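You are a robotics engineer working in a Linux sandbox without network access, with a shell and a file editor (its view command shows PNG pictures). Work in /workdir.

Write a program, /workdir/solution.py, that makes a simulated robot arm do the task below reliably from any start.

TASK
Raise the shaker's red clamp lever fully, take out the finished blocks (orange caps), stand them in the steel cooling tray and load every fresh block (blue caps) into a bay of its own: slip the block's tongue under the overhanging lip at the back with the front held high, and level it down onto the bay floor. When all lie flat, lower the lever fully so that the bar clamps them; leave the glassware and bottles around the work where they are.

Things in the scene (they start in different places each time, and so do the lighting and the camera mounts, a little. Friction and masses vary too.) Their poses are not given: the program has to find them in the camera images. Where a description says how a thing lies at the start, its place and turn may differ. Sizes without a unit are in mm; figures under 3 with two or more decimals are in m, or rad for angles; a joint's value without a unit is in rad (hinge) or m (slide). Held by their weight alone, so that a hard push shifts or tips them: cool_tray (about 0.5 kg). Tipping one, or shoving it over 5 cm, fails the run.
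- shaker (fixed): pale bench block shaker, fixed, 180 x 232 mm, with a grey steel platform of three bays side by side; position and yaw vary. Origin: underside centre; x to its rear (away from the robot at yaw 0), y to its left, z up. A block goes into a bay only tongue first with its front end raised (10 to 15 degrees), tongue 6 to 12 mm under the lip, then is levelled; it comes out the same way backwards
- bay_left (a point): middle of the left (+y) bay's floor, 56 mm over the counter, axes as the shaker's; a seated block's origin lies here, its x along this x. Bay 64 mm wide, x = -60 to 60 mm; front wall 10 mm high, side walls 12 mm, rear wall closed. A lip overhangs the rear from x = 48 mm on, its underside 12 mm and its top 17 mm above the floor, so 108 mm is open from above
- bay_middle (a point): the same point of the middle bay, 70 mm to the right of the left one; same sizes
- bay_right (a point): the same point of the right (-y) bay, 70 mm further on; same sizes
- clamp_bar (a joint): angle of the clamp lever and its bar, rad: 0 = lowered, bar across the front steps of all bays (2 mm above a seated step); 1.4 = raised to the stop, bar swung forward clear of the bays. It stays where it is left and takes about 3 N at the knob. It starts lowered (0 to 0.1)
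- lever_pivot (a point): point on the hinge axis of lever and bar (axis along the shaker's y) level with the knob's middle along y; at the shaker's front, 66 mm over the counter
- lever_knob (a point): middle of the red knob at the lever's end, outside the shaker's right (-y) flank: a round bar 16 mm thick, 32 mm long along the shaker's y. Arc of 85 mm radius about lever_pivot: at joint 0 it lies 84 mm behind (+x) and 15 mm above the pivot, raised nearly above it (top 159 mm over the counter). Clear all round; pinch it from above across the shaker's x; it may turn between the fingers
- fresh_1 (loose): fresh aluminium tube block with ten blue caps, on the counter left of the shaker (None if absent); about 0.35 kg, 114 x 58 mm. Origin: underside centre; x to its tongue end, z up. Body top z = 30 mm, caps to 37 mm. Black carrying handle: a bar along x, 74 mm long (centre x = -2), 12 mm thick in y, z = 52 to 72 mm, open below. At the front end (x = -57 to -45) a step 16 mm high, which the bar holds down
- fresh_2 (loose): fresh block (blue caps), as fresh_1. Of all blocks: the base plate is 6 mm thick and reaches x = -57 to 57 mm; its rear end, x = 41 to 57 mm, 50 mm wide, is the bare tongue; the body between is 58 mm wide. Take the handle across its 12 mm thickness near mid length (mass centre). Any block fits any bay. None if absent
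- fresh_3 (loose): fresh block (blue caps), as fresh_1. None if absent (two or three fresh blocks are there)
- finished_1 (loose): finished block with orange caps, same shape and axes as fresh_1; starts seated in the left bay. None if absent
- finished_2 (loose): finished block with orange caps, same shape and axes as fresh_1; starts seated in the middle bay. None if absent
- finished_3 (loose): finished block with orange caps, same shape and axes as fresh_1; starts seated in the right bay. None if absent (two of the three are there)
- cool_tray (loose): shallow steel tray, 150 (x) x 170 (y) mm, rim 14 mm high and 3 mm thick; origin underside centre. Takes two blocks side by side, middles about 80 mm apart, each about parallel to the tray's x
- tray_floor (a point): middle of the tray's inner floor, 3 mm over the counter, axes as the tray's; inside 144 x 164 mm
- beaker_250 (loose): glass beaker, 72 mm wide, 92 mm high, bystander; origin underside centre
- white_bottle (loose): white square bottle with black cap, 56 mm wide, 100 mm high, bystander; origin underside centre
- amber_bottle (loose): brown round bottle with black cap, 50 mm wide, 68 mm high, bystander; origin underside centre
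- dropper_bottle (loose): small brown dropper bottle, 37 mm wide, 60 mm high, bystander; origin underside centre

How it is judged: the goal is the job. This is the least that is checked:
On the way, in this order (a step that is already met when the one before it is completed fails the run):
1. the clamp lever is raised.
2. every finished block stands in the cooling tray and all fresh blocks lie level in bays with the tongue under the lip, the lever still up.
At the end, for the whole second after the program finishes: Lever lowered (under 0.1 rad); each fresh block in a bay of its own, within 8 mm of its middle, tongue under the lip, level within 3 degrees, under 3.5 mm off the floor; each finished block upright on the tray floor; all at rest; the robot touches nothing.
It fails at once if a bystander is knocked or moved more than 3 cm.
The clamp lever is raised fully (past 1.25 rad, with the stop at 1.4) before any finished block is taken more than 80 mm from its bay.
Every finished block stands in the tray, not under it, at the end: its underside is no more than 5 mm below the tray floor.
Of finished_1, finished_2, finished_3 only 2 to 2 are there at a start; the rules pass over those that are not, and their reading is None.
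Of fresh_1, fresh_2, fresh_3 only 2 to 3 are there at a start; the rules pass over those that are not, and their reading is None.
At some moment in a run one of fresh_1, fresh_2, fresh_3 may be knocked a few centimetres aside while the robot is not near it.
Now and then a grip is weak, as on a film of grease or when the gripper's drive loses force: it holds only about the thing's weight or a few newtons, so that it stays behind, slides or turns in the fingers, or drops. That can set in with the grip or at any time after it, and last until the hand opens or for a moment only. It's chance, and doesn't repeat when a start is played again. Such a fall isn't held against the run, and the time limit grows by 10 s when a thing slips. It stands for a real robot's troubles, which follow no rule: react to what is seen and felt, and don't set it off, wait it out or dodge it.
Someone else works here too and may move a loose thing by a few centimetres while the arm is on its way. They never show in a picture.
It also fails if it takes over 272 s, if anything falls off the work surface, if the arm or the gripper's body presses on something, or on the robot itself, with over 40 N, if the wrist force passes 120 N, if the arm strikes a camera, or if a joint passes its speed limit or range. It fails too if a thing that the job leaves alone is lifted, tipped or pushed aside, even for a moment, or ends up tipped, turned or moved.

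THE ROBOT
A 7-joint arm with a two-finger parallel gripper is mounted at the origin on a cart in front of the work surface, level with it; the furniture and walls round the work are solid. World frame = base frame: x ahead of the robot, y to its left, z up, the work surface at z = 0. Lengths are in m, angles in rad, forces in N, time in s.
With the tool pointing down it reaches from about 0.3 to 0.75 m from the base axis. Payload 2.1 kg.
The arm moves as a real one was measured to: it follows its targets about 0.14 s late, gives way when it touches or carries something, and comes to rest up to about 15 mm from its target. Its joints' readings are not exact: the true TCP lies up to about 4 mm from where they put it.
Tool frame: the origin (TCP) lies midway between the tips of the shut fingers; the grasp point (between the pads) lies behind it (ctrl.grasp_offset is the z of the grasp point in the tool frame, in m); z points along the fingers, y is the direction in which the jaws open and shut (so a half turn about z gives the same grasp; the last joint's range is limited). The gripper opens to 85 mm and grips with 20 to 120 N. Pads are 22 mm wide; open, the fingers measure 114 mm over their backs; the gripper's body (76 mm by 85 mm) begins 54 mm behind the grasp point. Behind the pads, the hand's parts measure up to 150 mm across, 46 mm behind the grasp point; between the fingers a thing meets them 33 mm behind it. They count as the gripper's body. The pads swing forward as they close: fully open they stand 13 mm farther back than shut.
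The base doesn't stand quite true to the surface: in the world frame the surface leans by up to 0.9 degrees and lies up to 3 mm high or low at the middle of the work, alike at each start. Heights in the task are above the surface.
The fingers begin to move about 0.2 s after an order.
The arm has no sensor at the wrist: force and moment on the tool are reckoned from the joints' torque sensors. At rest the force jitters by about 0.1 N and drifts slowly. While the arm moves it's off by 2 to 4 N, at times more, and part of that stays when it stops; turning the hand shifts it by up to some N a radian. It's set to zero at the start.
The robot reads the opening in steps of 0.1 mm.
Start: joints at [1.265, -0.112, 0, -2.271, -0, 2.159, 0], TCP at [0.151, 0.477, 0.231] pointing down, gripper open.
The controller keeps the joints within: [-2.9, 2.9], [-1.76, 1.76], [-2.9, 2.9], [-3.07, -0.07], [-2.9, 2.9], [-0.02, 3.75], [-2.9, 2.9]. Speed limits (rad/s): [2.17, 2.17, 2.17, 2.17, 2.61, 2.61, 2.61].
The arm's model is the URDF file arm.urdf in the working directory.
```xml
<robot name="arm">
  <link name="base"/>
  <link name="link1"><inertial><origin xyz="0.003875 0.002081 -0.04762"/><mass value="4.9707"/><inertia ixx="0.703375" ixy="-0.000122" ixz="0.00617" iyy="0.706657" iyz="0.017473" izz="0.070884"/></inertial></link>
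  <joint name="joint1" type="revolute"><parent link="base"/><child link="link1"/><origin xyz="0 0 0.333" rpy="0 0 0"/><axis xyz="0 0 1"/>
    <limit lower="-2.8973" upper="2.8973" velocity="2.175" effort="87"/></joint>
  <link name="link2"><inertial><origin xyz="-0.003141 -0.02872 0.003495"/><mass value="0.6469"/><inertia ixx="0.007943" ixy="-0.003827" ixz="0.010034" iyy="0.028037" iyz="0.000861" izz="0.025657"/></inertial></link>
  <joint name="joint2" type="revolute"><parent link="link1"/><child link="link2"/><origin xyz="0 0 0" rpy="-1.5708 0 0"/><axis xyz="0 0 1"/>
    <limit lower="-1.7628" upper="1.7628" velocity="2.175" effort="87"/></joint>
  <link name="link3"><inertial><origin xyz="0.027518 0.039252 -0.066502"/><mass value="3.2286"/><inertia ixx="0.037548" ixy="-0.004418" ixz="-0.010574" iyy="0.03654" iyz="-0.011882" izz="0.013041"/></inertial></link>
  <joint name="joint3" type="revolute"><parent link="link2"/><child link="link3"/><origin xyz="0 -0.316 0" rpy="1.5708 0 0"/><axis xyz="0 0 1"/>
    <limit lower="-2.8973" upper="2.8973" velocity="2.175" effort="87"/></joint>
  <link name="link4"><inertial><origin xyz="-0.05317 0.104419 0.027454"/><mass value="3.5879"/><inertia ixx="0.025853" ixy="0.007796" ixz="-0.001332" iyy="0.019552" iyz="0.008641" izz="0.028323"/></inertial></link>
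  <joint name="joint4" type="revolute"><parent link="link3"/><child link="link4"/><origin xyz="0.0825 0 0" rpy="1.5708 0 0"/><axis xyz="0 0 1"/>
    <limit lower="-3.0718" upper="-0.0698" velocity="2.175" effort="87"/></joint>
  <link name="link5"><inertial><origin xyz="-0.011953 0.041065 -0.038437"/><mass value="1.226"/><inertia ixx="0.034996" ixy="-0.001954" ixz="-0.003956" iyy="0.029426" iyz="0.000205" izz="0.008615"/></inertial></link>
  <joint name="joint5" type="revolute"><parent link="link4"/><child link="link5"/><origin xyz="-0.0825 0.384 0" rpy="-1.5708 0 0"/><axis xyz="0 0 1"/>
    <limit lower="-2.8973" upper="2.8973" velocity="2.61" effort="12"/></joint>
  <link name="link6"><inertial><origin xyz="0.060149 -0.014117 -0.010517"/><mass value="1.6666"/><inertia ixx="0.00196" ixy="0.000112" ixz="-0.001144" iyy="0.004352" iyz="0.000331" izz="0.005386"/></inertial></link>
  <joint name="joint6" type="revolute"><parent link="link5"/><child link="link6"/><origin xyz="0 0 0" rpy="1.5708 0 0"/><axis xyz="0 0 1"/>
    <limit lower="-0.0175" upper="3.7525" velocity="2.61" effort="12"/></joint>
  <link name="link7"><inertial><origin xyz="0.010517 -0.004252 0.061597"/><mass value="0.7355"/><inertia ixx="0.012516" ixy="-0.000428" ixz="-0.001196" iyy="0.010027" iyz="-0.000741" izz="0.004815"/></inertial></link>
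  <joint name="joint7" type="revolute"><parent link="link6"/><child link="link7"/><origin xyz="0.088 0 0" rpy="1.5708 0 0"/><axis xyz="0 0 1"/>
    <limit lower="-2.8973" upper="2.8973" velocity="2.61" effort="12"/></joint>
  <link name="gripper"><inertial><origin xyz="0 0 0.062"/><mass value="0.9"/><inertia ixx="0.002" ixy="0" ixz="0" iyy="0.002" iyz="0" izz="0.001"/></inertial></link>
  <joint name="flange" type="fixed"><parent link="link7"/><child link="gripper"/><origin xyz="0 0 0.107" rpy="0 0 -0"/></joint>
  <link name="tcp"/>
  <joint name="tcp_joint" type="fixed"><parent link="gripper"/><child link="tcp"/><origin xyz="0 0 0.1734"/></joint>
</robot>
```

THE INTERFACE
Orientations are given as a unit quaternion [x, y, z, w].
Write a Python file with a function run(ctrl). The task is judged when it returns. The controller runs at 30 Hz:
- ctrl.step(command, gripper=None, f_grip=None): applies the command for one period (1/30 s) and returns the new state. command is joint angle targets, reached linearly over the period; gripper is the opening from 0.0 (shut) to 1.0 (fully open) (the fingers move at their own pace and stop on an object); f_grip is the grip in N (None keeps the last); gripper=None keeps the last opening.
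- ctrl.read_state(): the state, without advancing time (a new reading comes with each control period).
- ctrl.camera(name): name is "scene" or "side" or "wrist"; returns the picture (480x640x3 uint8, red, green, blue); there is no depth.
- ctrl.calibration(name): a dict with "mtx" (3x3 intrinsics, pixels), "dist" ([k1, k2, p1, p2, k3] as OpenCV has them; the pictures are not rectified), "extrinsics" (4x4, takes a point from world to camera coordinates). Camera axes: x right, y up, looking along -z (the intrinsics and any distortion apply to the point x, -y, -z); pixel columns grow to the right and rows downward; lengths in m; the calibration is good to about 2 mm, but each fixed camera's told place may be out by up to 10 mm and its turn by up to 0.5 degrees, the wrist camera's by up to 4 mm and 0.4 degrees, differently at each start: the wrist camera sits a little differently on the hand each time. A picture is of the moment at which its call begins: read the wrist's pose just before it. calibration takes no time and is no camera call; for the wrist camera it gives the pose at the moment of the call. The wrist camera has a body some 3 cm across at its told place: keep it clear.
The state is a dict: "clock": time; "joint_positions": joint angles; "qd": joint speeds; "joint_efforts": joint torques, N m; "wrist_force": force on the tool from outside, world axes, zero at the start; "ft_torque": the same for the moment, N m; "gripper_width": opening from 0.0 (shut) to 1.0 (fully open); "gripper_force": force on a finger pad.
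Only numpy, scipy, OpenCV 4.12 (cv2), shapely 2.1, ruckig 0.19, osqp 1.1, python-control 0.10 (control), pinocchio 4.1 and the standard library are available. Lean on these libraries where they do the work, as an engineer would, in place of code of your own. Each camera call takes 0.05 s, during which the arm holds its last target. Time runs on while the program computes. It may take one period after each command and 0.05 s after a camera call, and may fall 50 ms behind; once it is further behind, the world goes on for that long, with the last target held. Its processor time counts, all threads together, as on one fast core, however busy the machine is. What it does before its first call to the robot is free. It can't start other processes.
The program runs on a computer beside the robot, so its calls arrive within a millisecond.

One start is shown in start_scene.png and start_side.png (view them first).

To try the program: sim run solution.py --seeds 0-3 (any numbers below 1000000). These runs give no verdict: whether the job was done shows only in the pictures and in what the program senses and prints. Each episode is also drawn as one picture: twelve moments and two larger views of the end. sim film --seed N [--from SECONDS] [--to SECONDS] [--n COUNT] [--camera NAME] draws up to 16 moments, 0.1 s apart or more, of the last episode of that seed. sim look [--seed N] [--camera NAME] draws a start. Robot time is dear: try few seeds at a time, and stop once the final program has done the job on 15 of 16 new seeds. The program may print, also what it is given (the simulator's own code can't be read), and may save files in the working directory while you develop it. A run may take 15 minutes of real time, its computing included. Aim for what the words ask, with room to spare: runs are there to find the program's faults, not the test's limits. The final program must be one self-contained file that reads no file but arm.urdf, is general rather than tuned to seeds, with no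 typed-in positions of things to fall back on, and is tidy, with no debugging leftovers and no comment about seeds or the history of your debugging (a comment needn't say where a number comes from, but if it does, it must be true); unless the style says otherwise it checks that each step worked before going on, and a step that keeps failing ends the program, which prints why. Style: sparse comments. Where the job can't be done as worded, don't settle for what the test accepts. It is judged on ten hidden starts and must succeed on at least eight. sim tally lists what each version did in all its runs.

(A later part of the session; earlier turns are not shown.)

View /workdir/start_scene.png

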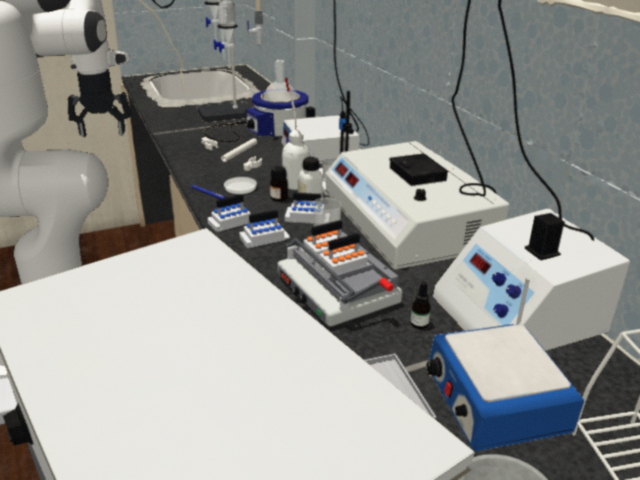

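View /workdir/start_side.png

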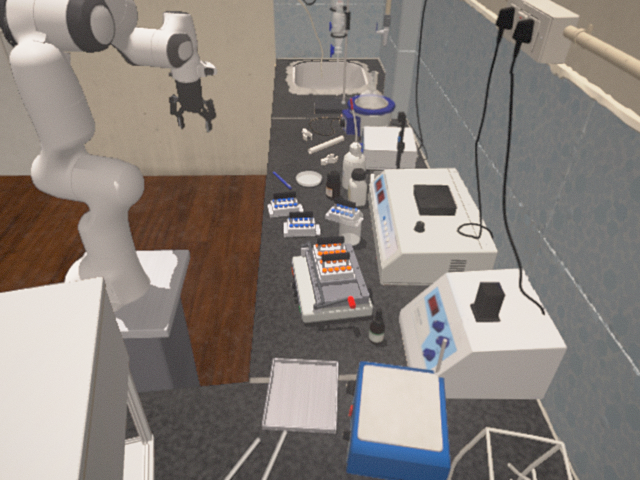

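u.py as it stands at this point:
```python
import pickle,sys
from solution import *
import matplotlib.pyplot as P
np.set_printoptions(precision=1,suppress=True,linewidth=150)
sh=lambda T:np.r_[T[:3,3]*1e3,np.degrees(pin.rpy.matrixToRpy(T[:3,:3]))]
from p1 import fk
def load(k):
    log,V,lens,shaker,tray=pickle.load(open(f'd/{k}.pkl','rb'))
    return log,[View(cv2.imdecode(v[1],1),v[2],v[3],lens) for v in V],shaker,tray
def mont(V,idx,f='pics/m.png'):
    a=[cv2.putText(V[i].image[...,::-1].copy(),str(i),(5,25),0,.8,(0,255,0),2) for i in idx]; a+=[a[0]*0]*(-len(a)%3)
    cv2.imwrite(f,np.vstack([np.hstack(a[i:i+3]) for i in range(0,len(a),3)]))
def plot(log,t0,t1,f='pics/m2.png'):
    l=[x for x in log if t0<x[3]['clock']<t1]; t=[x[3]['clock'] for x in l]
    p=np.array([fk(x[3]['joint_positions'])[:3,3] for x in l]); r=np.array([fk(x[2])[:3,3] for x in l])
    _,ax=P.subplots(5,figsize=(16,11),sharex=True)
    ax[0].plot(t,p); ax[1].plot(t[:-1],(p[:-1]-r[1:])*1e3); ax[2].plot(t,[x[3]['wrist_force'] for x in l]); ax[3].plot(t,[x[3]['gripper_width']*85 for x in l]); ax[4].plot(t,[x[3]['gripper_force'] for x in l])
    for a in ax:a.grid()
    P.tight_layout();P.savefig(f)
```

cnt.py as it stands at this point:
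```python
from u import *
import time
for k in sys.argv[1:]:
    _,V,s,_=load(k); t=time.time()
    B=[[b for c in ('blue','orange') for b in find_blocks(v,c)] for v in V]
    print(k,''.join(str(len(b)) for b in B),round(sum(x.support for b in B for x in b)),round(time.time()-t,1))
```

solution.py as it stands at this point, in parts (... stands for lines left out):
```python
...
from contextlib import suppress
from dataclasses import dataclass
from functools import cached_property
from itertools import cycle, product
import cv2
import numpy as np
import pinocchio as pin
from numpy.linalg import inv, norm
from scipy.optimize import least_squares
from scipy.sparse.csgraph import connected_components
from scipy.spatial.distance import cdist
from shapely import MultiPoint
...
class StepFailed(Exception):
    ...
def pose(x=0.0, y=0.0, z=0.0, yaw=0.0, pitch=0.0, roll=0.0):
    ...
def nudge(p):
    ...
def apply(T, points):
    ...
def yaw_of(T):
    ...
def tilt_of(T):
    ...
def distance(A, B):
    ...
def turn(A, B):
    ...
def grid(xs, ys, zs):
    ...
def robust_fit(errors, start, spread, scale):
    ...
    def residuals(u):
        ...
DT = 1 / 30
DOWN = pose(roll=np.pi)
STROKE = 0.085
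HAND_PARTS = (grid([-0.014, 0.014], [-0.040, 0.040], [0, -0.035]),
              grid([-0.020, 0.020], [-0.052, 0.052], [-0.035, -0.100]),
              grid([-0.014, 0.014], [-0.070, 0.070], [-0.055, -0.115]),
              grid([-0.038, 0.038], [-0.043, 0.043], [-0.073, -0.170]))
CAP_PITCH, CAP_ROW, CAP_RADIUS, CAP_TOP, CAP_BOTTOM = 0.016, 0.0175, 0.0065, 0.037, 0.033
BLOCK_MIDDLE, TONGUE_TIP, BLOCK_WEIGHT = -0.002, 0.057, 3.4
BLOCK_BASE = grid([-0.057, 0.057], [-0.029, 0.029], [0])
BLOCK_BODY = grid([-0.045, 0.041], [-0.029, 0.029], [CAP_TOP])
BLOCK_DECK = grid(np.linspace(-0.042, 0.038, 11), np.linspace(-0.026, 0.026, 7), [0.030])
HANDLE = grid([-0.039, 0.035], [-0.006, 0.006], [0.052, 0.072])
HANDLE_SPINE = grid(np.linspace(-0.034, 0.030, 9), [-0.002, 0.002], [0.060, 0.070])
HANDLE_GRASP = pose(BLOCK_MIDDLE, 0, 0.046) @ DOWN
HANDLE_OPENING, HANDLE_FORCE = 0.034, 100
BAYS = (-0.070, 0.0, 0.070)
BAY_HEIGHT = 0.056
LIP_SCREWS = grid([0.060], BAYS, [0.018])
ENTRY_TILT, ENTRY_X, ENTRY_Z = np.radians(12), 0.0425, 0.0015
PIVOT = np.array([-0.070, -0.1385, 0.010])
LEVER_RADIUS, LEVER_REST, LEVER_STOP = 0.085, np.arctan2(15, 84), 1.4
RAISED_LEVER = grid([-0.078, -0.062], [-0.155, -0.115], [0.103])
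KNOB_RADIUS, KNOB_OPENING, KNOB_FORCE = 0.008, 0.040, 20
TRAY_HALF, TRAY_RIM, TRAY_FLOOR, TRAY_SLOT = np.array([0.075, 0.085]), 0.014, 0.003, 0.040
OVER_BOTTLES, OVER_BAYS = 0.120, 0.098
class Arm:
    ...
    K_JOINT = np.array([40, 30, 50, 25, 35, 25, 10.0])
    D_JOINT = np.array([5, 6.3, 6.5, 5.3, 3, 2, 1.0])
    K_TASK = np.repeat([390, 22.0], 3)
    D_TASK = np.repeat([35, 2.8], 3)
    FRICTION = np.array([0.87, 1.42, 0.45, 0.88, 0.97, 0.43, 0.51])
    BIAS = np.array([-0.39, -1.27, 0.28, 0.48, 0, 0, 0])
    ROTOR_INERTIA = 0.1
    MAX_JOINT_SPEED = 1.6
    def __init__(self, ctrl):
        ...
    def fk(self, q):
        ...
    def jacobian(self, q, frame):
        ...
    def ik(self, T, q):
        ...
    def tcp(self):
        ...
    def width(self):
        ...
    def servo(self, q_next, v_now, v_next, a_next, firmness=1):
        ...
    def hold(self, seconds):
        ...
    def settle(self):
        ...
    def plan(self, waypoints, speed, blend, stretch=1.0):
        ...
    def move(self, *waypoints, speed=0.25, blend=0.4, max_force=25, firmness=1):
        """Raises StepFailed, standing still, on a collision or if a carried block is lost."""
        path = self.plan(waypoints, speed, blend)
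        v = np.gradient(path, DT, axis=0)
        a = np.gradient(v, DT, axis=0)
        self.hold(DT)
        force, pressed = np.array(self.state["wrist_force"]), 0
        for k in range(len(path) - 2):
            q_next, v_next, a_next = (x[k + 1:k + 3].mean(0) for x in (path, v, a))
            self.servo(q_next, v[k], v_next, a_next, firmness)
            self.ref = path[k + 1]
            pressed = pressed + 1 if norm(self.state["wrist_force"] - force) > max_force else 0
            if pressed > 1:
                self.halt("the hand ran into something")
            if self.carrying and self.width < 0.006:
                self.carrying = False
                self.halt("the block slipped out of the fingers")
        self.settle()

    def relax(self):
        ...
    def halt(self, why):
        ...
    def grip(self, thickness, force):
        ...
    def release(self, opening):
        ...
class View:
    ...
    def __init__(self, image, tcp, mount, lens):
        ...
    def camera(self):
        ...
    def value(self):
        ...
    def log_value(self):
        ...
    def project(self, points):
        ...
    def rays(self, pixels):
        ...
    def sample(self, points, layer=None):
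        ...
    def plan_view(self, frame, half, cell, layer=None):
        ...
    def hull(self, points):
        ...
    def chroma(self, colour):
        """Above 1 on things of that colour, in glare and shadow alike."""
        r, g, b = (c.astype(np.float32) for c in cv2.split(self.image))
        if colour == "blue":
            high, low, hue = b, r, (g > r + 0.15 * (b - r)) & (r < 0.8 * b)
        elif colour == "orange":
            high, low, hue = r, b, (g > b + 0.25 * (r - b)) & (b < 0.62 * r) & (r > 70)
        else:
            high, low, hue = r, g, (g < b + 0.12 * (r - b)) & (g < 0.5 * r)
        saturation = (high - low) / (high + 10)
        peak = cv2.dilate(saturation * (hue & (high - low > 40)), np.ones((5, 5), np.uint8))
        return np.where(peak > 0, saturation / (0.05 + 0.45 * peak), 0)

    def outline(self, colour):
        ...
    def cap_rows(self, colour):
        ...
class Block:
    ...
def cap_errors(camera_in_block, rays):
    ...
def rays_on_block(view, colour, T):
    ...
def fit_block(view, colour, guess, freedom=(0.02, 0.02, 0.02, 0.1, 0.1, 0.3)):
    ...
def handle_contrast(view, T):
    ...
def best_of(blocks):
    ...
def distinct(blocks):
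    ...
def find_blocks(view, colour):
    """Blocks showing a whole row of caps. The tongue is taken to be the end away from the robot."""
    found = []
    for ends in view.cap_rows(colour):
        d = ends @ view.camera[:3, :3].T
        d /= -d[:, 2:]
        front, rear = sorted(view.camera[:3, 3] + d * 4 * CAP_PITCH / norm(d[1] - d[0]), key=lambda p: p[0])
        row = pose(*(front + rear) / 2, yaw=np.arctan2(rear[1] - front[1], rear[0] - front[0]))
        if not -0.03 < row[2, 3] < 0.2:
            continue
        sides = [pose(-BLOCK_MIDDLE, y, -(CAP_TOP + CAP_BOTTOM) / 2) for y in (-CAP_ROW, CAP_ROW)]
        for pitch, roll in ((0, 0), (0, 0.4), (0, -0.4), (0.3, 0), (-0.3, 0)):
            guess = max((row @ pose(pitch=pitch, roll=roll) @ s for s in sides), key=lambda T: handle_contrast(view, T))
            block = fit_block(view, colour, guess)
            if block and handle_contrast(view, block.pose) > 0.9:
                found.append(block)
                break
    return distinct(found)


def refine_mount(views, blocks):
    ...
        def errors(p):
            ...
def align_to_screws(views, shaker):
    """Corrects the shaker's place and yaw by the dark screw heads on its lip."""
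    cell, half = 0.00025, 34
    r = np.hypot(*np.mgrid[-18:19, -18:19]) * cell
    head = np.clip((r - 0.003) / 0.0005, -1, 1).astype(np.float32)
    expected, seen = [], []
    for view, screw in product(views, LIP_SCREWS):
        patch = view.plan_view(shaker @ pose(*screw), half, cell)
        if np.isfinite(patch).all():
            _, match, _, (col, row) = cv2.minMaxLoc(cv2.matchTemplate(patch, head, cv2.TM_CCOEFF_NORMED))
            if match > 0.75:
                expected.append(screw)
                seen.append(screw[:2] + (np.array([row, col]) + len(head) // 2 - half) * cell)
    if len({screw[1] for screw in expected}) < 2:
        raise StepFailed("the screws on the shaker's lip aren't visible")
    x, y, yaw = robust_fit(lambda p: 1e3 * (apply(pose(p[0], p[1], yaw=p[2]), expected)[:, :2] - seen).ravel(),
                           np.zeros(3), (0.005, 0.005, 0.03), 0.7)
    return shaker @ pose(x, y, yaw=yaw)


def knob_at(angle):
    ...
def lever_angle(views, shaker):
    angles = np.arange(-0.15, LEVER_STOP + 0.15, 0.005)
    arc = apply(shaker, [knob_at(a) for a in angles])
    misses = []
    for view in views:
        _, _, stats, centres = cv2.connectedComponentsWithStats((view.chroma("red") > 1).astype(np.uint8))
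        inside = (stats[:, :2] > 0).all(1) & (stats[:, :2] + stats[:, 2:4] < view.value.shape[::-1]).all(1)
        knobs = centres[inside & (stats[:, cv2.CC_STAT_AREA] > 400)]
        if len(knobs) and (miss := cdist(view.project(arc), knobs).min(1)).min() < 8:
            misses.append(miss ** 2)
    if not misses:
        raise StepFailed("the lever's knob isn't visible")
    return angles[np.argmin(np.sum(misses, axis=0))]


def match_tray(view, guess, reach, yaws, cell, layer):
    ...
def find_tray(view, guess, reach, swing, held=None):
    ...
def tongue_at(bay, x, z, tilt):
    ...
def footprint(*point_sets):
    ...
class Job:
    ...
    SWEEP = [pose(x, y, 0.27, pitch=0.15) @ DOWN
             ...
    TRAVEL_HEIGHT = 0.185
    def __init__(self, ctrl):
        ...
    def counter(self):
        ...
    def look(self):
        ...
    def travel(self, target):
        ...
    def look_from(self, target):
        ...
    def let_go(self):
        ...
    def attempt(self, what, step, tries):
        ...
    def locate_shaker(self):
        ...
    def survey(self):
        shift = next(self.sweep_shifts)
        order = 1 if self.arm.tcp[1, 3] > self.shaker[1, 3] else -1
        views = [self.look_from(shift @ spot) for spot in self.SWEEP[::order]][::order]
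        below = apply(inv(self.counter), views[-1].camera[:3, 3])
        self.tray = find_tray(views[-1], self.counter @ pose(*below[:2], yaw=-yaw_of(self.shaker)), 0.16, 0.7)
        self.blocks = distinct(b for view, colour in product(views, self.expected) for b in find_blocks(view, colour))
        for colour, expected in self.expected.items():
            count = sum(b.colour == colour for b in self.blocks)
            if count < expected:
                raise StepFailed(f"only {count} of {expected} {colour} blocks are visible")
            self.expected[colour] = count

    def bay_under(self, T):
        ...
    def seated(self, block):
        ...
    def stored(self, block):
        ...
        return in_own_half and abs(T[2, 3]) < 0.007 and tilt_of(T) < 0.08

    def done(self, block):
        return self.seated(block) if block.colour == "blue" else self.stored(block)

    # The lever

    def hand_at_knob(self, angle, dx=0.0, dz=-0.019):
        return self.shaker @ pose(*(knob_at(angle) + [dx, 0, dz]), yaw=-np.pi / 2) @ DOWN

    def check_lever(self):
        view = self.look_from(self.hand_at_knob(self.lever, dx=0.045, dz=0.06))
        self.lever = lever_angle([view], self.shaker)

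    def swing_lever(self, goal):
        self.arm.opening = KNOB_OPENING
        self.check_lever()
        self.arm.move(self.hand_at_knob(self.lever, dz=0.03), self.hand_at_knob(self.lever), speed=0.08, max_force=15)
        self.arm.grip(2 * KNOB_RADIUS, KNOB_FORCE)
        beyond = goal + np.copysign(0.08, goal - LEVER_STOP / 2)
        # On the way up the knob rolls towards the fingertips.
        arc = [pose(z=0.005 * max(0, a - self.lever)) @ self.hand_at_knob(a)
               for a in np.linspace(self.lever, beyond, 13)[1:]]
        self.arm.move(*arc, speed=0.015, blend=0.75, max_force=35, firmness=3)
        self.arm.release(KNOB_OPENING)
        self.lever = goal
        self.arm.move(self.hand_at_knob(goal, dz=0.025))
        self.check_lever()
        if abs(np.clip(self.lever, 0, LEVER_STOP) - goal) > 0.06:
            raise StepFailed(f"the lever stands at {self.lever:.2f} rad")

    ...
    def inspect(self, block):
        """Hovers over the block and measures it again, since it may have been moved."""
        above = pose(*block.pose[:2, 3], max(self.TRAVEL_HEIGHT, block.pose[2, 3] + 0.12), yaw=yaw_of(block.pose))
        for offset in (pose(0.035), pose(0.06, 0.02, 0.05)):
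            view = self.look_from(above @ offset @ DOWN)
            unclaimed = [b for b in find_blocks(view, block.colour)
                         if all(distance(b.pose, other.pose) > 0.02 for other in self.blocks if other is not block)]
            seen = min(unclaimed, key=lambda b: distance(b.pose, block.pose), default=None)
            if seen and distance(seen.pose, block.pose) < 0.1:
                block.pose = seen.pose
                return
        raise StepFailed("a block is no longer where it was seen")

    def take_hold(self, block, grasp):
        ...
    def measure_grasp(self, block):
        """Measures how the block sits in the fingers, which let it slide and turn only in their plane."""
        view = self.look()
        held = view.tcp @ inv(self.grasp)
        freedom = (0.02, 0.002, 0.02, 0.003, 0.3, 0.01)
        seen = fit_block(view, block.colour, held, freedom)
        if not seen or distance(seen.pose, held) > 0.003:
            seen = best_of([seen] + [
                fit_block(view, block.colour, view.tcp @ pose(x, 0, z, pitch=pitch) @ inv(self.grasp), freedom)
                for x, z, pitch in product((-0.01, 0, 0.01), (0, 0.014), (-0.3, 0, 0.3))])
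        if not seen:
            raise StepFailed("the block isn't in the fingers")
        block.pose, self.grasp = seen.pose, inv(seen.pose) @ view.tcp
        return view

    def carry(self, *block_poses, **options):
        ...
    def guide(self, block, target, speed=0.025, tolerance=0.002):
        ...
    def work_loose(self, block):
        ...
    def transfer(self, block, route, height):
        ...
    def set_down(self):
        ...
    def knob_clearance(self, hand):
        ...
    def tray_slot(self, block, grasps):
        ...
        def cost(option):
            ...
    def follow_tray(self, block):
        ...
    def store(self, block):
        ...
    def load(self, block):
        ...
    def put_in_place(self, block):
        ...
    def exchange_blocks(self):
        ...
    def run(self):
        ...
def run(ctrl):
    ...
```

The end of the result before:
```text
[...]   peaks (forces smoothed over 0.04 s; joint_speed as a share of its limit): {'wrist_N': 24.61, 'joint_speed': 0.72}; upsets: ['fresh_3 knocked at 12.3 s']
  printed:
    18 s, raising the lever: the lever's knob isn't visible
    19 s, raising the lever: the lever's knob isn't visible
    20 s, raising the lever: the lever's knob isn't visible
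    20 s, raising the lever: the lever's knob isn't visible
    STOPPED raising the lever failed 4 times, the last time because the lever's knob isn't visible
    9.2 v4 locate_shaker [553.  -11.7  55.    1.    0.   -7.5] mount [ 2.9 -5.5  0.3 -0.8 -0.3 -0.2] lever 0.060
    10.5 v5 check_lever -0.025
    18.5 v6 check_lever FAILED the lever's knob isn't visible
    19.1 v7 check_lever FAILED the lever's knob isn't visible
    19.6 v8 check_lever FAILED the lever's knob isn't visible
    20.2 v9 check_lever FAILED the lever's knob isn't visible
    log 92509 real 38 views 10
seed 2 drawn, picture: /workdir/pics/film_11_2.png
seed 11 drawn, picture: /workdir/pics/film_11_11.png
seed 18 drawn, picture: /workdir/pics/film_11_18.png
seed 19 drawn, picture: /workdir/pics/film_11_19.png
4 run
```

```bash
cd /workdir; head -30 d/63490.txt; awk '$1>36&&$1<56' d/21.txt;  awk '$1>38&&$1<58' d/23718.txt; python3 -c "
from u import *
l,V,s,_=load('92509'); plot(l,9,21); l2,V2,_,_=load('21'); l3,V3,_,_=load('63490')
mont([V[2],V[5],V[6],V2[2],V2[3],V2[4],V3[8],V3[9],V3[11]],range(9))"
```

View /workdir/pics/m.png

View /workdir/pics/m2.png

```text
9.2 v4 locate_shaker [541.8 -28.3  54.8   0.9   0.2  -8.2] mount [ 0.6 -6.6 -1.6 -0.5 -0.7  0. ] lever 0.095
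10.4 v5 check_lever 0.060
17.9 v6 check_lever 1.395
25.8 v11 survey tray [ 457.  -263.1   -5.1    1.    -0.     2.9]
   blue [-110.8  180.1  -60.    -2.6    3.7  -14.3]
   orange [-0.4 70.2 -1.1 -0.2 -1.8  0.2]
   orange [  1.9 -71.3  -0.4   0.3  -1.2   0.3]
   blue [-82.1 325.1 -58.2  -3.2  -1.7  -5.6]
   blue [-106.5  454.4  -59.6   -0.9   -1.1   28.5]
   blue [-135.9  312.2  -70.7    3.     5.3   -3.1]
28.4 v12 inspect orange [  1.5 -70.9   0.1  -0.3  -1.1   0.1]
31.3 v14 measure_grasp orange [  0.7 -70.4   0.6  -0.4  -0.9   0.1] grasp [-1.2 -0.5 45.6  0.   0.   0.1]
32.6 v15 measure_grasp orange [  2.2 -69.5  13.6   0.1  11.9   0. ] grasp [-1.2 -0.5 45.6  0.   0.2  0.1]
33.8 v16 measure_grasp orange [-13.9 -69.2  13.9  -0.   12.2   0. ] grasp [-1.2 -0.5 45.6  0.1  0.1  0.1]
36.2 v17 measure_grasp orange [ -41.8 -288.    42.5   -0.    -0.    11.3] grasp [-1.2 -0.6 45.6  0.1  0.1  0.1]
36.2 v17 follow_tray [ 456.  -263.6   -5.1    1.     0.     2.3]
37.6 v18 measure_grasp orange tray [  0.2 -46.3  26.9  -0.1  -0.   -0.1] grasp [-1.2 -0.6 45.6  0.1  0.1  0.1]
37.6 v18 follow_tray [ 454.5 -262.7   -5.1    1.     0.     2.3]
41.8 v19 inspect orange tray [  3.3 -46.6   3.   -0.1  -2.   -0. ]
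43.9 v20 inspect orange [-1.3 70.  -0.5 -0.3 -1.4  0.1]
47.1 v22 measure_grasp orange [-2.  69.6 -0.2 -0.4 -0.7 -0.3] grasp [ -1.1  -0.5  45.    0.  -23.    0.2]
48.6 v23 measure_grasp orange [ 2.5 70.8 -0.2 -0.  -0.7  0. ] grasp [  5.7  -0.4  58.6   0.2 -10.2   0.2]
58.1 v28 survey FAILED only 3 of 4 blue blocks are visible
65.0 v33 survey FAILED only 3 of 4 blue blocks are visible
71.4 v38 survey FAILED only 3 of 4 blue blocks are visible
78.2 v43 survey FAILED only 3 of 4 blue blocks are visible
85.1 v48 survey FAILED only 3 of 4 blue blocks are visible
91.8 v53 survey FAILED only 3 of 4 blue blocks are visible
37.2 v17 inspect orange [  0.3 -69.7  -0.3   0.1  -1.1  -0.2]
40.2 v19 measure_grasp orange [ -0.9 -68.9   0.5  -0.1  -0.8  -0.3] grasp [-1.1 -0.8 45.3  0.1 -0.   0.1]
41.5 v20 measure_grasp orange [  3.  -69.1   0.9   0.1  -1.4   0. ] grasp [ 7.7 -0.7 56.9  0.1 13.4  0. ]
50.7 v25 survey tray [ 511.7 -336.    -4.4    0.6    0.1   -1.1]
53.4 v26 inspect orange [  3.6 -69.5  -0.2   0.   -1.3  -0.1]
41.7 v19 inspect orange tray [  3.1 -40.1   3.5   0.3  -1.6   0.1]
43.2 v20 inspect orange [ 2.2 70.  -0.4 -0.3 -1.1 -0.2]
46.1 v22 measure_grasp orange [ 1.5 70.7  0.6 -0.5 -0.9 -0.2] grasp [-1.3 -0.6 45.6  0.   5.8  0.1]
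47.4 v23 measure_grasp orange [ 2.2 69.8 13.5 -0.1 12.  -0. ] grasp [-1.4 -0.6 45.6  0.1  5.8  0.1]
48.6 v24 measure_grasp orange [-13.9  69.5  13.7  -0.   12.2   0.1] grasp [-1.4 -0.6 45.6  0.1  5.7  0.1]
52.0 v25 measure_grasp orange [ -13.9 -176.   123.     0.    -0.     8.7] grasp [-1.3 -0.7 45.6  0.1  5.7  0. ]
52.0 v25 follow_tray [ 520.5 -236.5   -4.7    1.     0.1    1.7]
53.8 v26 measure_grasp orange tray [ 0.7 40.8 26.8 -0.  -0.1  0. ] grasp [-1.3 -0.7 45.6  0.1  5.8  0. ]
53.8 v26 follow_tray [ 519.  -237.1   -4.7    1.     0.1    1.7]
57.7 v27 inspect orange tray [ 3.1 39.5  3.1 -0.2 -1.3  0. ]
```

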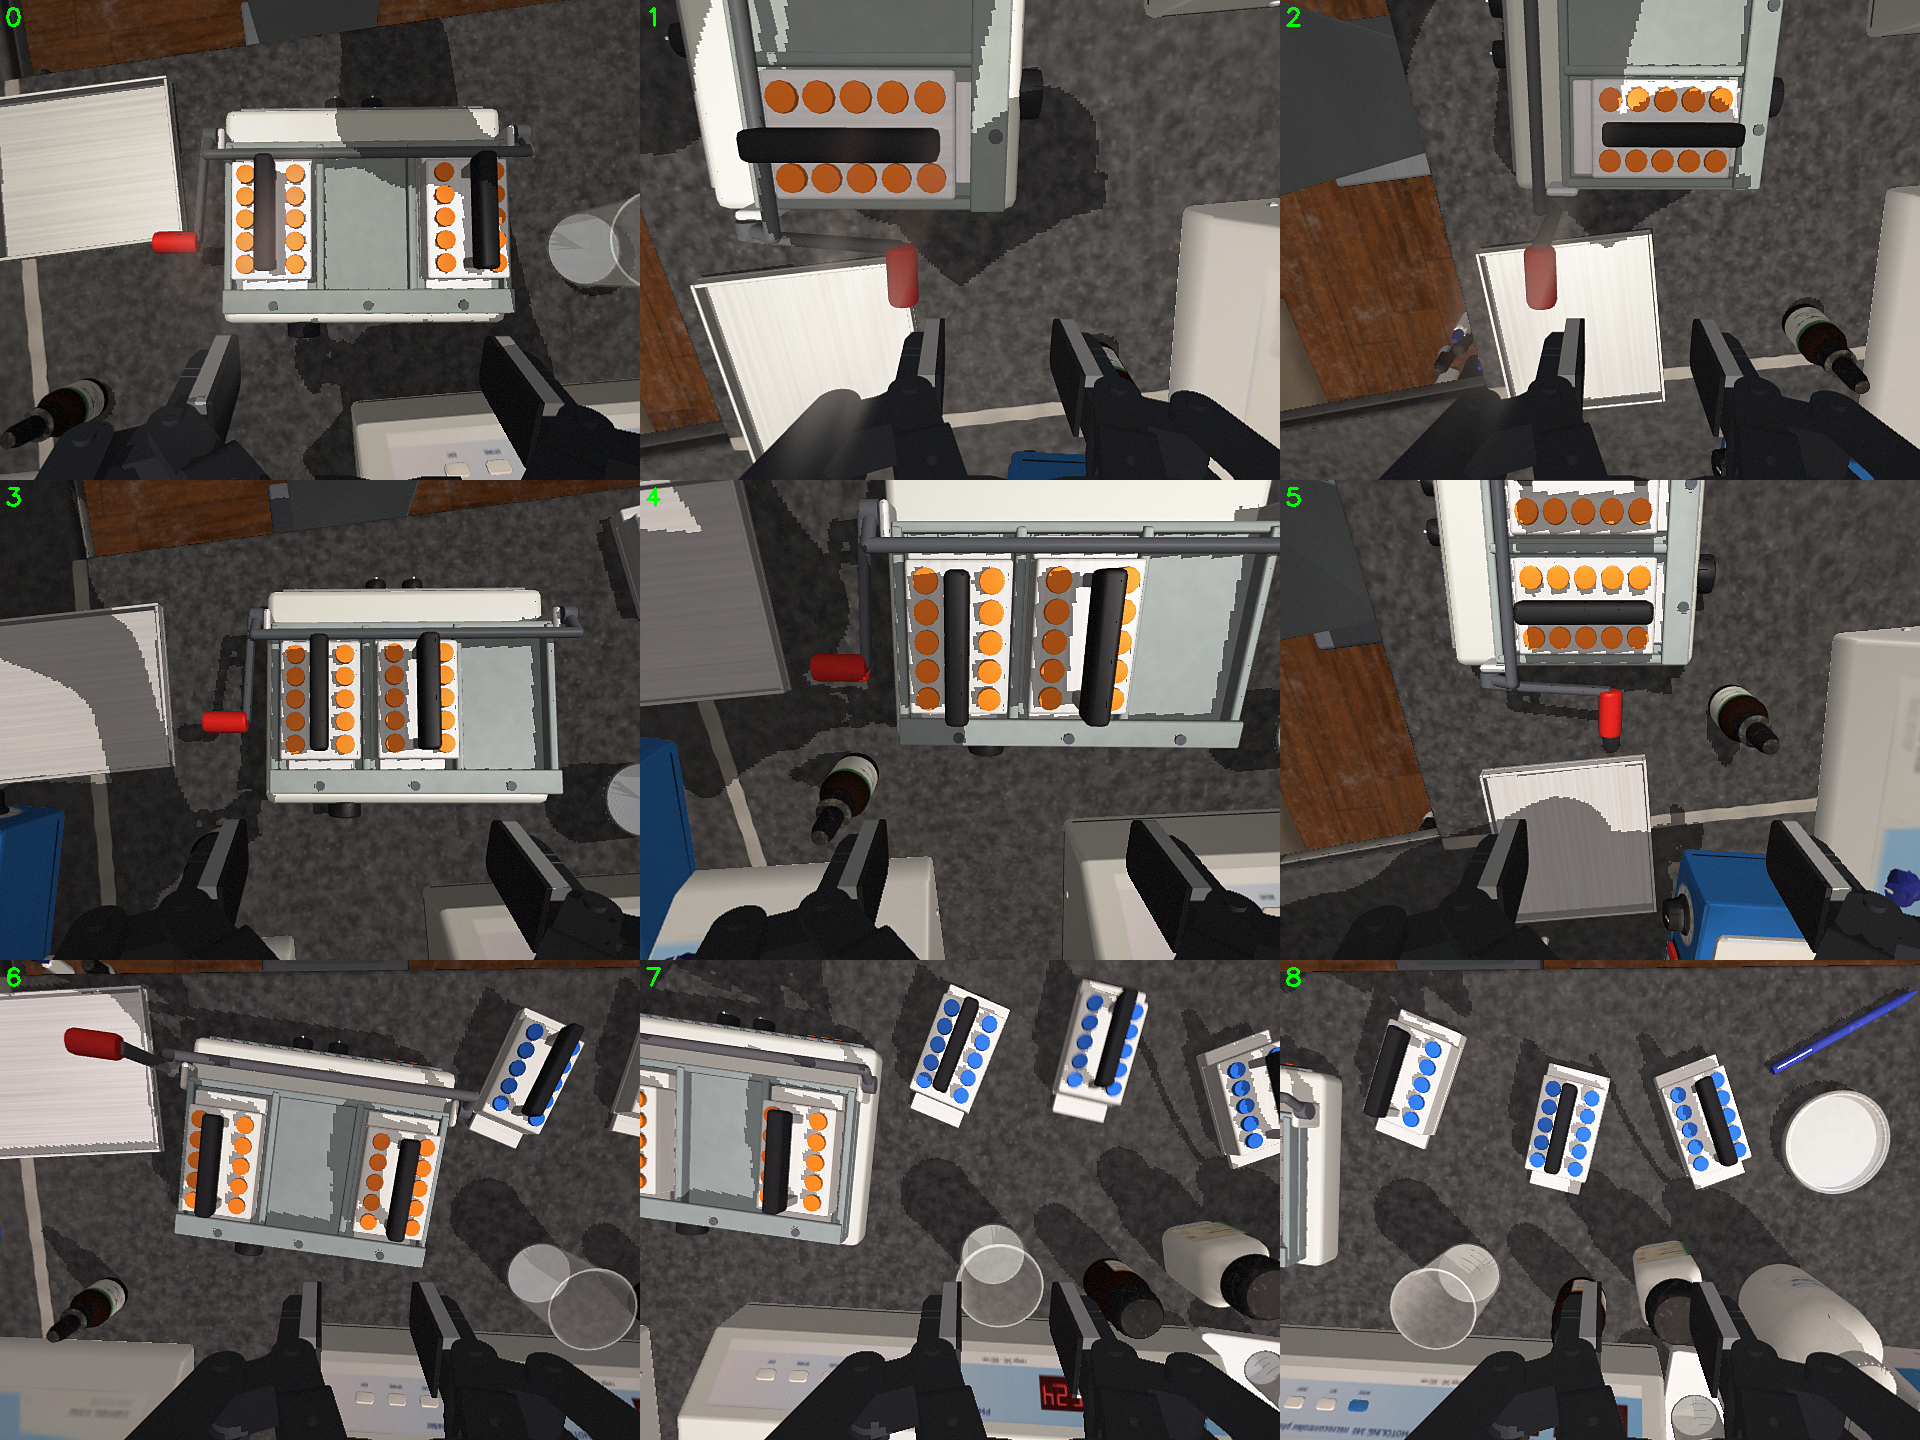

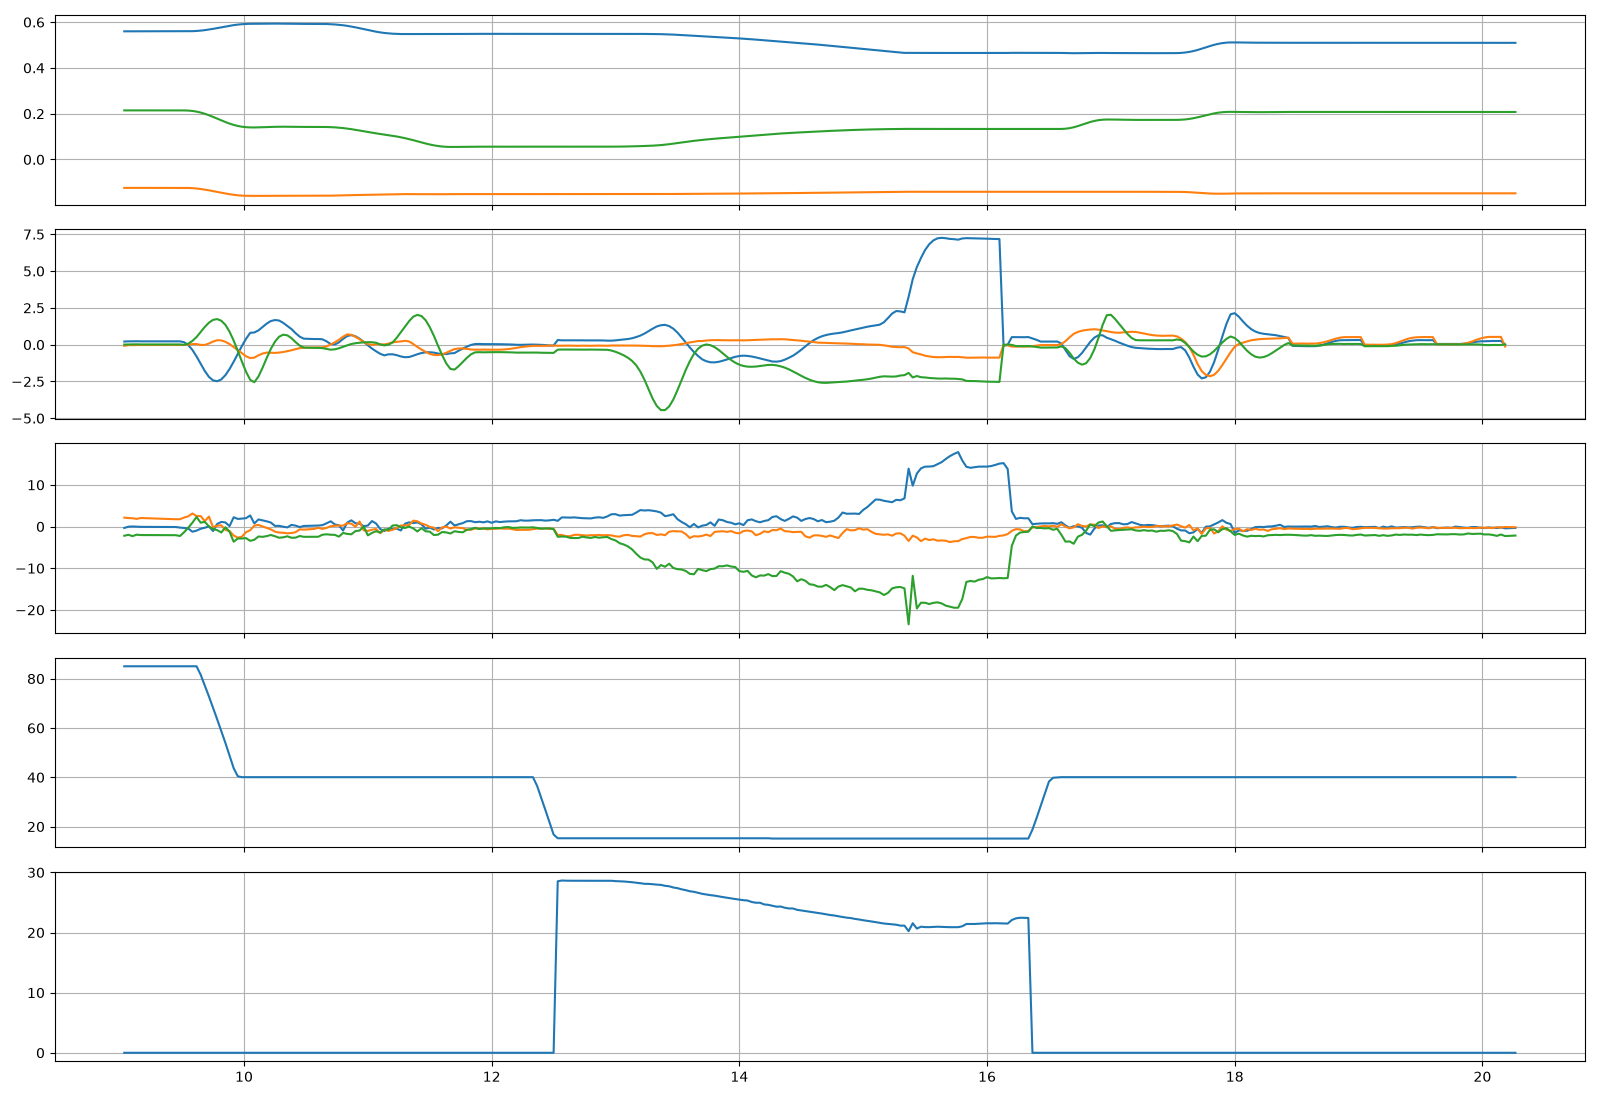

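```bash
cd /workdir; python3 - <<'E'
s=open('solution.py').read()
def R(a,b):
    global s
    assert s.count(a)==1,a
    s=s.replace(a,b)
def B(a,b,c):
    global s
    i=s.index(a); j=s.index(b,i); s=s[:i]+c+s[j:]
R("(b < 0.62 * r)","(b < 0.7 * r)")
R("(g < b + 0.12 * (r - b)) & (g < 0.5 * r)","(g < b + 0.15 * (r - b)) & (g < 0.8 * r)")
R("high - low > 40","high - low > 32")
R('''            count = sum(b.colour == colour for b in self.blocks)
''','''            count = sum(b.colour == colour for b in self.blocks)
''')
R('''        self.blocks = distinct(b for view, colour in product(views, self.expected) for b in find_blocks(view, colour))
''','''        sightings = [(colour, find_blocks(view, colour)) for view, colour in product(views, self.expected)]
        self.blocks = distinct(b for _, blocks in sightings for b in blocks)
        # A block that moves between two pictures shows up twice, so only counts within one picture are kept.
        for colour, blocks in sightings:
            self.expected[colour] = max(self.expected[colour], len(blocks))
''')
R("            self.expected[colour] = count\n","")
B("    def hand_at_knob(","    def swing_lever(",'''    def hand_at_knob(self, angle, dx=0.0, dy=0.0, dz=-0.019):
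        return self.shaker @ pose(*(knob_at(angle) + [dx, dy, dz]), yaw=-np.pi / 2) @ DOWN

    def check_lever(self):
        views = [self.look_from(self.hand_at_knob(self.lever, *offset))
                 for offset in ((0.02, -0.07, 0.10), (0.045, 0, 0.10))]
        self.lever = lever_angle(views, self.shaker)

''')
R("return angles[np.argmin(np.sum(misses, axis=0))]","return np.clip(angles[np.argmin(np.sum(misses, axis=0))], 0, LEVER_STOP)")
R("abs(np.clip(self.lever, 0, LEVER_STOP) - goal)","abs(self.lever - goal)")
R("pose(z=0.005 * max(0, a","pose(z=0.002 * max(0, a")
R('''        if not seen:
            raise StepFailed("the block isn't in the fingers")
        block.pose, self.grasp = seen.pose, inv(seen.pose) @ view.tcp
''','''        # A smear on the lens can hide the caps; the opening then still tells that the handle is there.
        self.arm.check_load()
        block.pose = seen.pose if seen else held
        self.grasp = inv(block.pose) @ view.tcp
''')
R('''            if self.carrying and self.width < 0.006:
                self.carrying = False
                self.halt("the block slipped out of the fingers")
        self.settle()
''','''            self.check_load()
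        self.settle()

    def check_load(self):
        if self.carrying and self.width < 0.006:
            self.carrying = False
            self.halt("the block slipped out of the fingers")
''')
open('solution.py','w').write(s)
E
cat > scr.py <<'E'
from u import *
cell, half = 0.00025, 34
r = np.hypot(*np.mgrid[-18:19, -18:19]) * cell
head = np.clip((r - 0.003) / 0.0005, -1, 1).astype(np.float32)
for k in 'a 45313 21 98779 71249 63490 23718 92509'.split():
    _,V,s,_=load(k); o=[]
    for v in V[1:5]:
        v.mount=V[-1].mount
        for screw in LIP_SCREWS:
            patch=v.plan_view(s@pose(*screw),half,cell)
            if np.isfinite(patch).all():
                _, m, _, (col, row) = cv2.minMaxLoc(cv2.matchTemplate(cv2.GaussianBlur(patch,(0,0),2), head, cv2.TM_CCOEFF_NORMED)); o.append('%.2f(%d,%d)'%(m,row-16,col-16))
    print(k,*o,lever_angle(V[1:5],s),[round(lever_angle([v],s),3) for v in (V[5:7] if k!='21' else V[10:12])])
E
python3 scr.py
cat > smu.py <<'E'
from u import *
import re
rng=np.random.default_rng(0)
def smudge(v,c):
    im=v.image.astype('f4'); Y,X=np.mgrid[:480,:640]; t=rng.uniform(0,3.14); c=c+rng.normal(0,30,2)
    a=((X-c[0])*np.cos(t)+(Y-c[1])*np.sin(t))/130; b=(-(X-c[0])*np.sin(t)+(Y-c[1])*np.cos(t))/35
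    w=(rng.uniform(.4,.7)*np.exp(-a*a-b*b))[...,None]
    return View((im*(1-w)+w*(cv2.GaussianBlur(im,(0,0),22)*.9+20)).astype('u1'),v.tcp,v.mount,v.lens)
for kind in ('measure_grasp','inspect'):
  E=[];miss=0
  for k in '45313 21 71249 23718'.split():
    _,V,s,_=load(k)
    for i,c,rest in re.findall(r'v(\d+) %s (blue|orange)(.*)'%kind,open(f'd/{k}.txt').read())[::2 if kind!='inspect' else 1]:
        v=V[int(i)]
        if kind=='inspect':
            p=(v.tcp@pose(-.035))[:2,3]; f=lambda v:next((b for b in find_blocks(v,c) if norm(b.pose[:2,3]-p)<.03),None)
        else: f=lambda v:fit_block(v,c,v.tcp@inv(HANDLE_GRASP),(0.02, 0.002, 0.02, 0.003, 0.3, 0.01))
        a=f(v)
        if not a: continue
        b=f(smudge(v,v.project(apply(a.pose,[-.015,0,.037]))))
        if b: E.append(abs(sh(inv(a.pose)@b.pose)))
        else: miss+=1
  print(kind,len(E),'miss',miss,np.percentile(E,[50,90,100],axis=0))
E
python3 smu.py; OMP_NUM_THREADS=1 python3 cnt.py 45313 98779 71249
```

```text
a 0.91(-1,1) 0.91(0,2) 0.76(11,-3) 0.92(1,1) 0.83(-1,0) 0.87(1,-2) 0.88(0,0) 0.77(-3,-2) 0.69(-4,2) 0.77(-4,-1) 0.05500000000000019 [np.float64(0.015), np.float64(1.325)]
45313 0.76(-4,2) 0.79(-1,0) 0.86(1,1) 0.80(0,1) 0.62(-10,2) 0.88(0,1) 0.77(-3,1) 0.87(1,-1) 0.71(-3,-3) 0.89(0,-1) 0.78(-3,-1) 0.04500000000000018 [np.float64(0.015), np.float64(1.395)]
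21 0.85(-1,-1) 0.82(0,-1) 0.78(1,-1) 0.87(1,0) 0.81(0,0) 0.75(-1,-2) 0.80(0,-3) 0.78(-1,-3) 0.76(0,-5) 0.84(-3,-2) 0.06000000000000019 [np.float64(0.04), np.float64(1.4)]
98779 0.76(-3,2) 0.91(0,0) 0.74(0,0) 0.75(-4,2) 0.72(-4,1) 0.85(0,1) 0.88(0,-2) 0.88(0,-1) 0.71(-1,-5) 0.76(-6,0) 0.08500000000000021 [np.float64(0.07), np.float64(1.4)]
71249 0.79(-4,1) 0.79(-3,-1) 0.85(0,1) 0.87(0,-1) 0.89(0,1) 0.85(0,0) 0.81(-2,0) 0.79(-1,-2) 0.75(-1,-5) 0.80(-5,0) 0.78(-5,-3) 0.0750000000000002 [np.float64(0.045), np.float64(1.4)]
63490 0.87(-1,-1) 0.84(-2,-2) 0.83(-1,-2) 0.86(2,-1) 0.85(1,-1) 0.81(-2,-1) 0.78(0,-2) 0.81(-1,-2) 0.78(-3,-4) 0.83(-1,-1) 0.85(-3,-3) 0.09500000000000022 [np.float64(0.06), np.float64(1.395)]
23718 0.80(-2,2) 0.91(-1,1) 0.88(0,1) 0.80(1,0) 0.60(-5,-3) 0.77(-2,0) 0.88(0,-1) 0.88(0,0) 0.75(-2,-2) 0.83(-3,1) 0.65(-6,1) 0.05500000000000019 [np.float64(0.025), np.float64(1.4)]
92509 0.81(0,2) 0.81(1,1) 0.88(1,2) 0.79(4,2) 0.83(1,2) 0.73(-2,-1) 0.66(2,5) 0.86(2,0) 0.85(0,0) 0.89(0,0) 0.79(-2,-1) 0.06000000000000019 [np.float64(0.025), np.float64(1.395)]
measure_grasp 61 miss 0 [[0.0666 0.0086 0.0353 0.0069 0.0655 0.0134]
 [0.173  0.0268 0.0929 0.0247 0.1894 0.0338]
 [0.6236 0.052  0.3536 0.0404 0.7011 0.0767]]
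inspect 27 miss 17 [[ 0.0761  0.0368  0.0478  0.0584  0.1076  0.0094]
 [ 0.1523  0.1148  0.1409  0.1809  0.2455  0.0279]
 [ 1.6873 14.6079  5.4206 31.0963  2.0435  0.0957]]
45313 33221101342100000122000012232100100001110011011211002201131423313 21297 10.5
98779 222211112112112112112221110001110000121100000001110011011203202 18157 6.4
71249 3222111133210000012100001211001000003221110011011211002212130432311 20407 9.3
```

```bash
cd /workdir; python3 - <<'E'
s=open('solution.py').read()
def R(a,b):
    global s
    assert s.count(a)==1,a
    s=s.replace(a,b)
R("patch = view.plan_view(shaker @ pose(*screw), half, cell)","patch = cv2.GaussianBlur(view.plan_view(shaker @ pose(*screw), half, cell), (0, 0), 2)")
R("match > 0.75","match > 0.7")
R("block.pose) > 0.9","block.pose) > 0.55")
R("(pose(0.035), pose(0.06, 0.02, 0.05))","(pose(0.035), pose(0.05, 0.07, 0.05), pose(0.06, -0.05, 0.05))")
open('solution.py','w').write(s)
E
python3 smu.py; OMP_NUM_THREADS=1 python3 cnt.py 45313 98779 71249
cat > inj.txt <<'E'

_tr=Job.transfer; _st=_P.step; _N=[0]; _T=[1e9]
def _transfer(self,b,route,h):
    _N[0]+=1
    if _N[0] in (1,5):
        u=(abs(self.shaker[0,3])*1e4*_N[0])%1
        _T[0]=self.arm.state['clock']+0.5+1.3*u; print('inject',b.colour,round(_T[0],1))
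    _tr(self,b,route,h)
def _step(s,q,g=None,f=None):
    return _st(s,q,.2 if 0<s.job.arm.state['clock']-_T[0]<.25 else g,f)
Job.transfer=_transfer; _P.step=_step
E
cat solution.py wrap.txt inj.txt > devdrop.py; sim run devdrop.py --seeds 5,11,12,19
```

```text
measure_grasp 61 miss 0 [[0.0666 0.0086 0.0353 0.0069 0.0655 0.0134]
 [0.173  0.0268 0.0929 0.0247 0.1894 0.0338]
 [0.6236 0.052  0.3536 0.0404 0.7011 0.0767]]
inspect 42 miss 2 [[0.0742 0.0495 0.0525 0.0782 0.1021 0.011 ]
 [0.1418 0.1231 0.1281 0.2001 0.2248 0.0275]
 [0.3935 0.1769 0.2254 0.2654 0.6046 0.0598]]
45313 33221111342100000122000112232100100001110011011211002202131433313 22531 8.2
98779 222211112222112222112221110001110001121100000001110011011203202 18851 5.6
71249 3222111133210000012100011211001100003221110011011211002212130432311 20783 7.2
seed 5: ran (169.5 s, 2.02 s of it while the program computed)
  peaks (forces smoothed over 0.04 s; joint_speed as a share of its limit): {'wrist_N': 24.77, 'joint_speed': 0.73}; upsets: ['fresh_3 knocked at 56.1 s']
  printed:
    inject orange 36.7
    38 s, exchanging the blocks: the block slipped out of the fingers
    inject blue 103.9
    105 s, exchanging the blocks: the block slipped out of the fingers
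    DONE
    9.2 v4 locate_shaker [568.4 -15.8  54.8   0.8   0.   -3.7] mount [ 0.3 -1.1 -0.4 -0.6 -0.5 -0. ] lever 0.060
    11.9 v6 check_lever 0.000
    21.4 v8 check_lever 1.375
    158.3 v86 check_lever 1.355
    168.0 v88 check_lever 0.000
    154.9 v84 survey tray [ 491.6 -279.    -4.8    0.8    0.    -2.3]
       orange tray [  2.  -52.6   2.4  -2.4  -1.8   0.1]
       blue [ 4.1 -0.6 -1.6  0.2 -2.5  0.2]
       orange tray [ 2.  30.7  0.8  1.7 -1.9  0. ]
       blue [ 3.9 70.7 -2.3  0.8 -1.9  0. ]
       blue [  2.4 -71.3  -0.8  -0.7  -1.3   0.1]
    log 68482 real 352 views 89
seed 11: ran (192.23 s, 2.58 s of it while the program computed)
  peaks (forces smoothed over 0.04 s; joint_speed as a share of its limit): {'wrist_N': 9.35, 'joint_speed': 0.73}; upsets: ['fresh_3 knocked at 23.2 s']
  printed:
    inject orange 37.6
    39 s, exchanging the blocks: the block slipped out of the fingers
    78 s, exchanging the blocks: a block didn't come to rest in its place
    101 s, exchanging the blocks: a block didn't come to rest in its place
    inject orange 117.8
    119 s, exchanging the blocks: the block slipped out of the fingers
    143 s, exchanging the blocks: a block didn't come to rest in its place
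    166 s, exchanging the blocks: a block didn't come to rest in its place
    190 s, exchanging the blocks: a block didn't come to rest in its place
    STOPPED exchanging the blocks failed 7 times, the last time because a block didn't come to rest in its place
    9.2 v4 locate_shaker [541.4 -29.   54.8   0.9   0.2  -8. ] mount [ 0.6 -6.6 -1.6 -0.5 -0.7  0. ] lever 0.085
    11.4 v6 check_lever 0.040
    20.7 v8 check_lever 1.390
    174.1 v89 survey tray [ 456.6 -262.6   -5.1    1.    -0.     2.9]
       orange tray [ -0.1 -46.1   3.   -0.1   0.1  -0.7]
       blue [-109.8  181.2  -60.1   -2.4    3.6  -14.4]
       blue [-80.8 325.9 -58.2  -3.6  -1.6  -5.7]
       orange tray [-12.3  23.2   1.4   0.3   0.1  -0.8]
       blue [-104.6  455.7  -59.6   -0.6   -1.3   28.3]
    log 63490 real 383 views 97
seed 12: ran (156.53 s, 1.77 s of it while the program computed)
  peaks (forces smoothed over 0.04 s; joint_speed as a share of its limit): {'wrist_N': 22.76, 'joint_speed': 0.71}; upsets: ['fresh_1 knocked at 15.1 s']
  printed:
    inject orange 38.3
    39 s, exchanging the blocks: the block slipped out of the fingers
    inject blue 102.6
    104 s, exchanging the blocks: the block slipped out of the fingers
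    DONE
    9.2 v4 locate_shaker [546.4 -10.2  54.8   1.   -0.   -5.5] mount [ 0.8 -3.3  3.1 -0.5 -0.2  0. ] lever 0.090
    11.5 v6 check_lever 0.040
    20.8 v8 check_lever 1.375
    145.2 v77 check_lever 1.395
    155.0 v79 check_lever 0.000
    140.3 v74 survey tray [ 489.6 -357.2   -7.4    1.    -0.2    3.4]
       blue [ 4.8  0.  -0.3  0.1 -3.8  0.2]
       orange tray [ 3.3 38.   4.  -1.5 -2.1  0.1]
       blue [  3.6 -70.8  -1.   -0.6  -2.1   0.4]
       blue [ 1.9 68.  -1.5  0.  -1.4 -0.3]
       orange tray [  2.6 -39.7   3.4  -0.6  -0.4   0.1]
    log 28380 real 323 views 80
seed 19: ran (155.82 s, 1.88 s of it while the program computed)
  peaks (forces smoothed over 0.04 s; joint_speed as a share of its limit): {'wrist_N': 13.88, 'joint_speed': 0.72}; upsets: ['fresh_3 knocked at 12.3 s']
  printed:
    inject orange 38.3
    40 s, exchanging the blocks: the block slipped out of the fingers
    inject blue 105.5
    106 s, exchanging the blocks: the block slipped out of the fingers
    DONE
    9.2 v4 locate_shaker [553.2 -11.6  55.    1.    0.   -7.4] mount [ 2.9 -5.5  0.3 -0.8 -0.3 -0.2] lever 0.065
    11.4 v6 check_lever 0.020
    20.8 v8 check_lever 1.370
    144.7 v78 check_lever 1.370
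    154.3 v80 check_lever 0.000
    140.3 v75 survey tray [ 463.2 -251.2   -5.3    1.    -0.1   -1.1]
       blue [ 4.9 -0.5 -1.3 -0.5 -4.5  0.2]
       orange tray [  1.3 -46.1   3.    0.8   0.1   0.7]
       blue [ 3.4 70.2 -1.8 -0.4 -1.9 -0. ]
       orange tray [-12.8  34.    1.9   0.1  -0.1   0.7]
    log 92509 real 298 views 81
seed 5 drawn, picture: /workdir/pics/film_15_5.png
seed 11 drawn, picture: /workdir/pics/film_15_11.png
seed 12 drawn, picture: /workdir/pics/film_15_12.png
seed 19 drawn, picture: /workdir/pics/film_15_19.png
4 run
```

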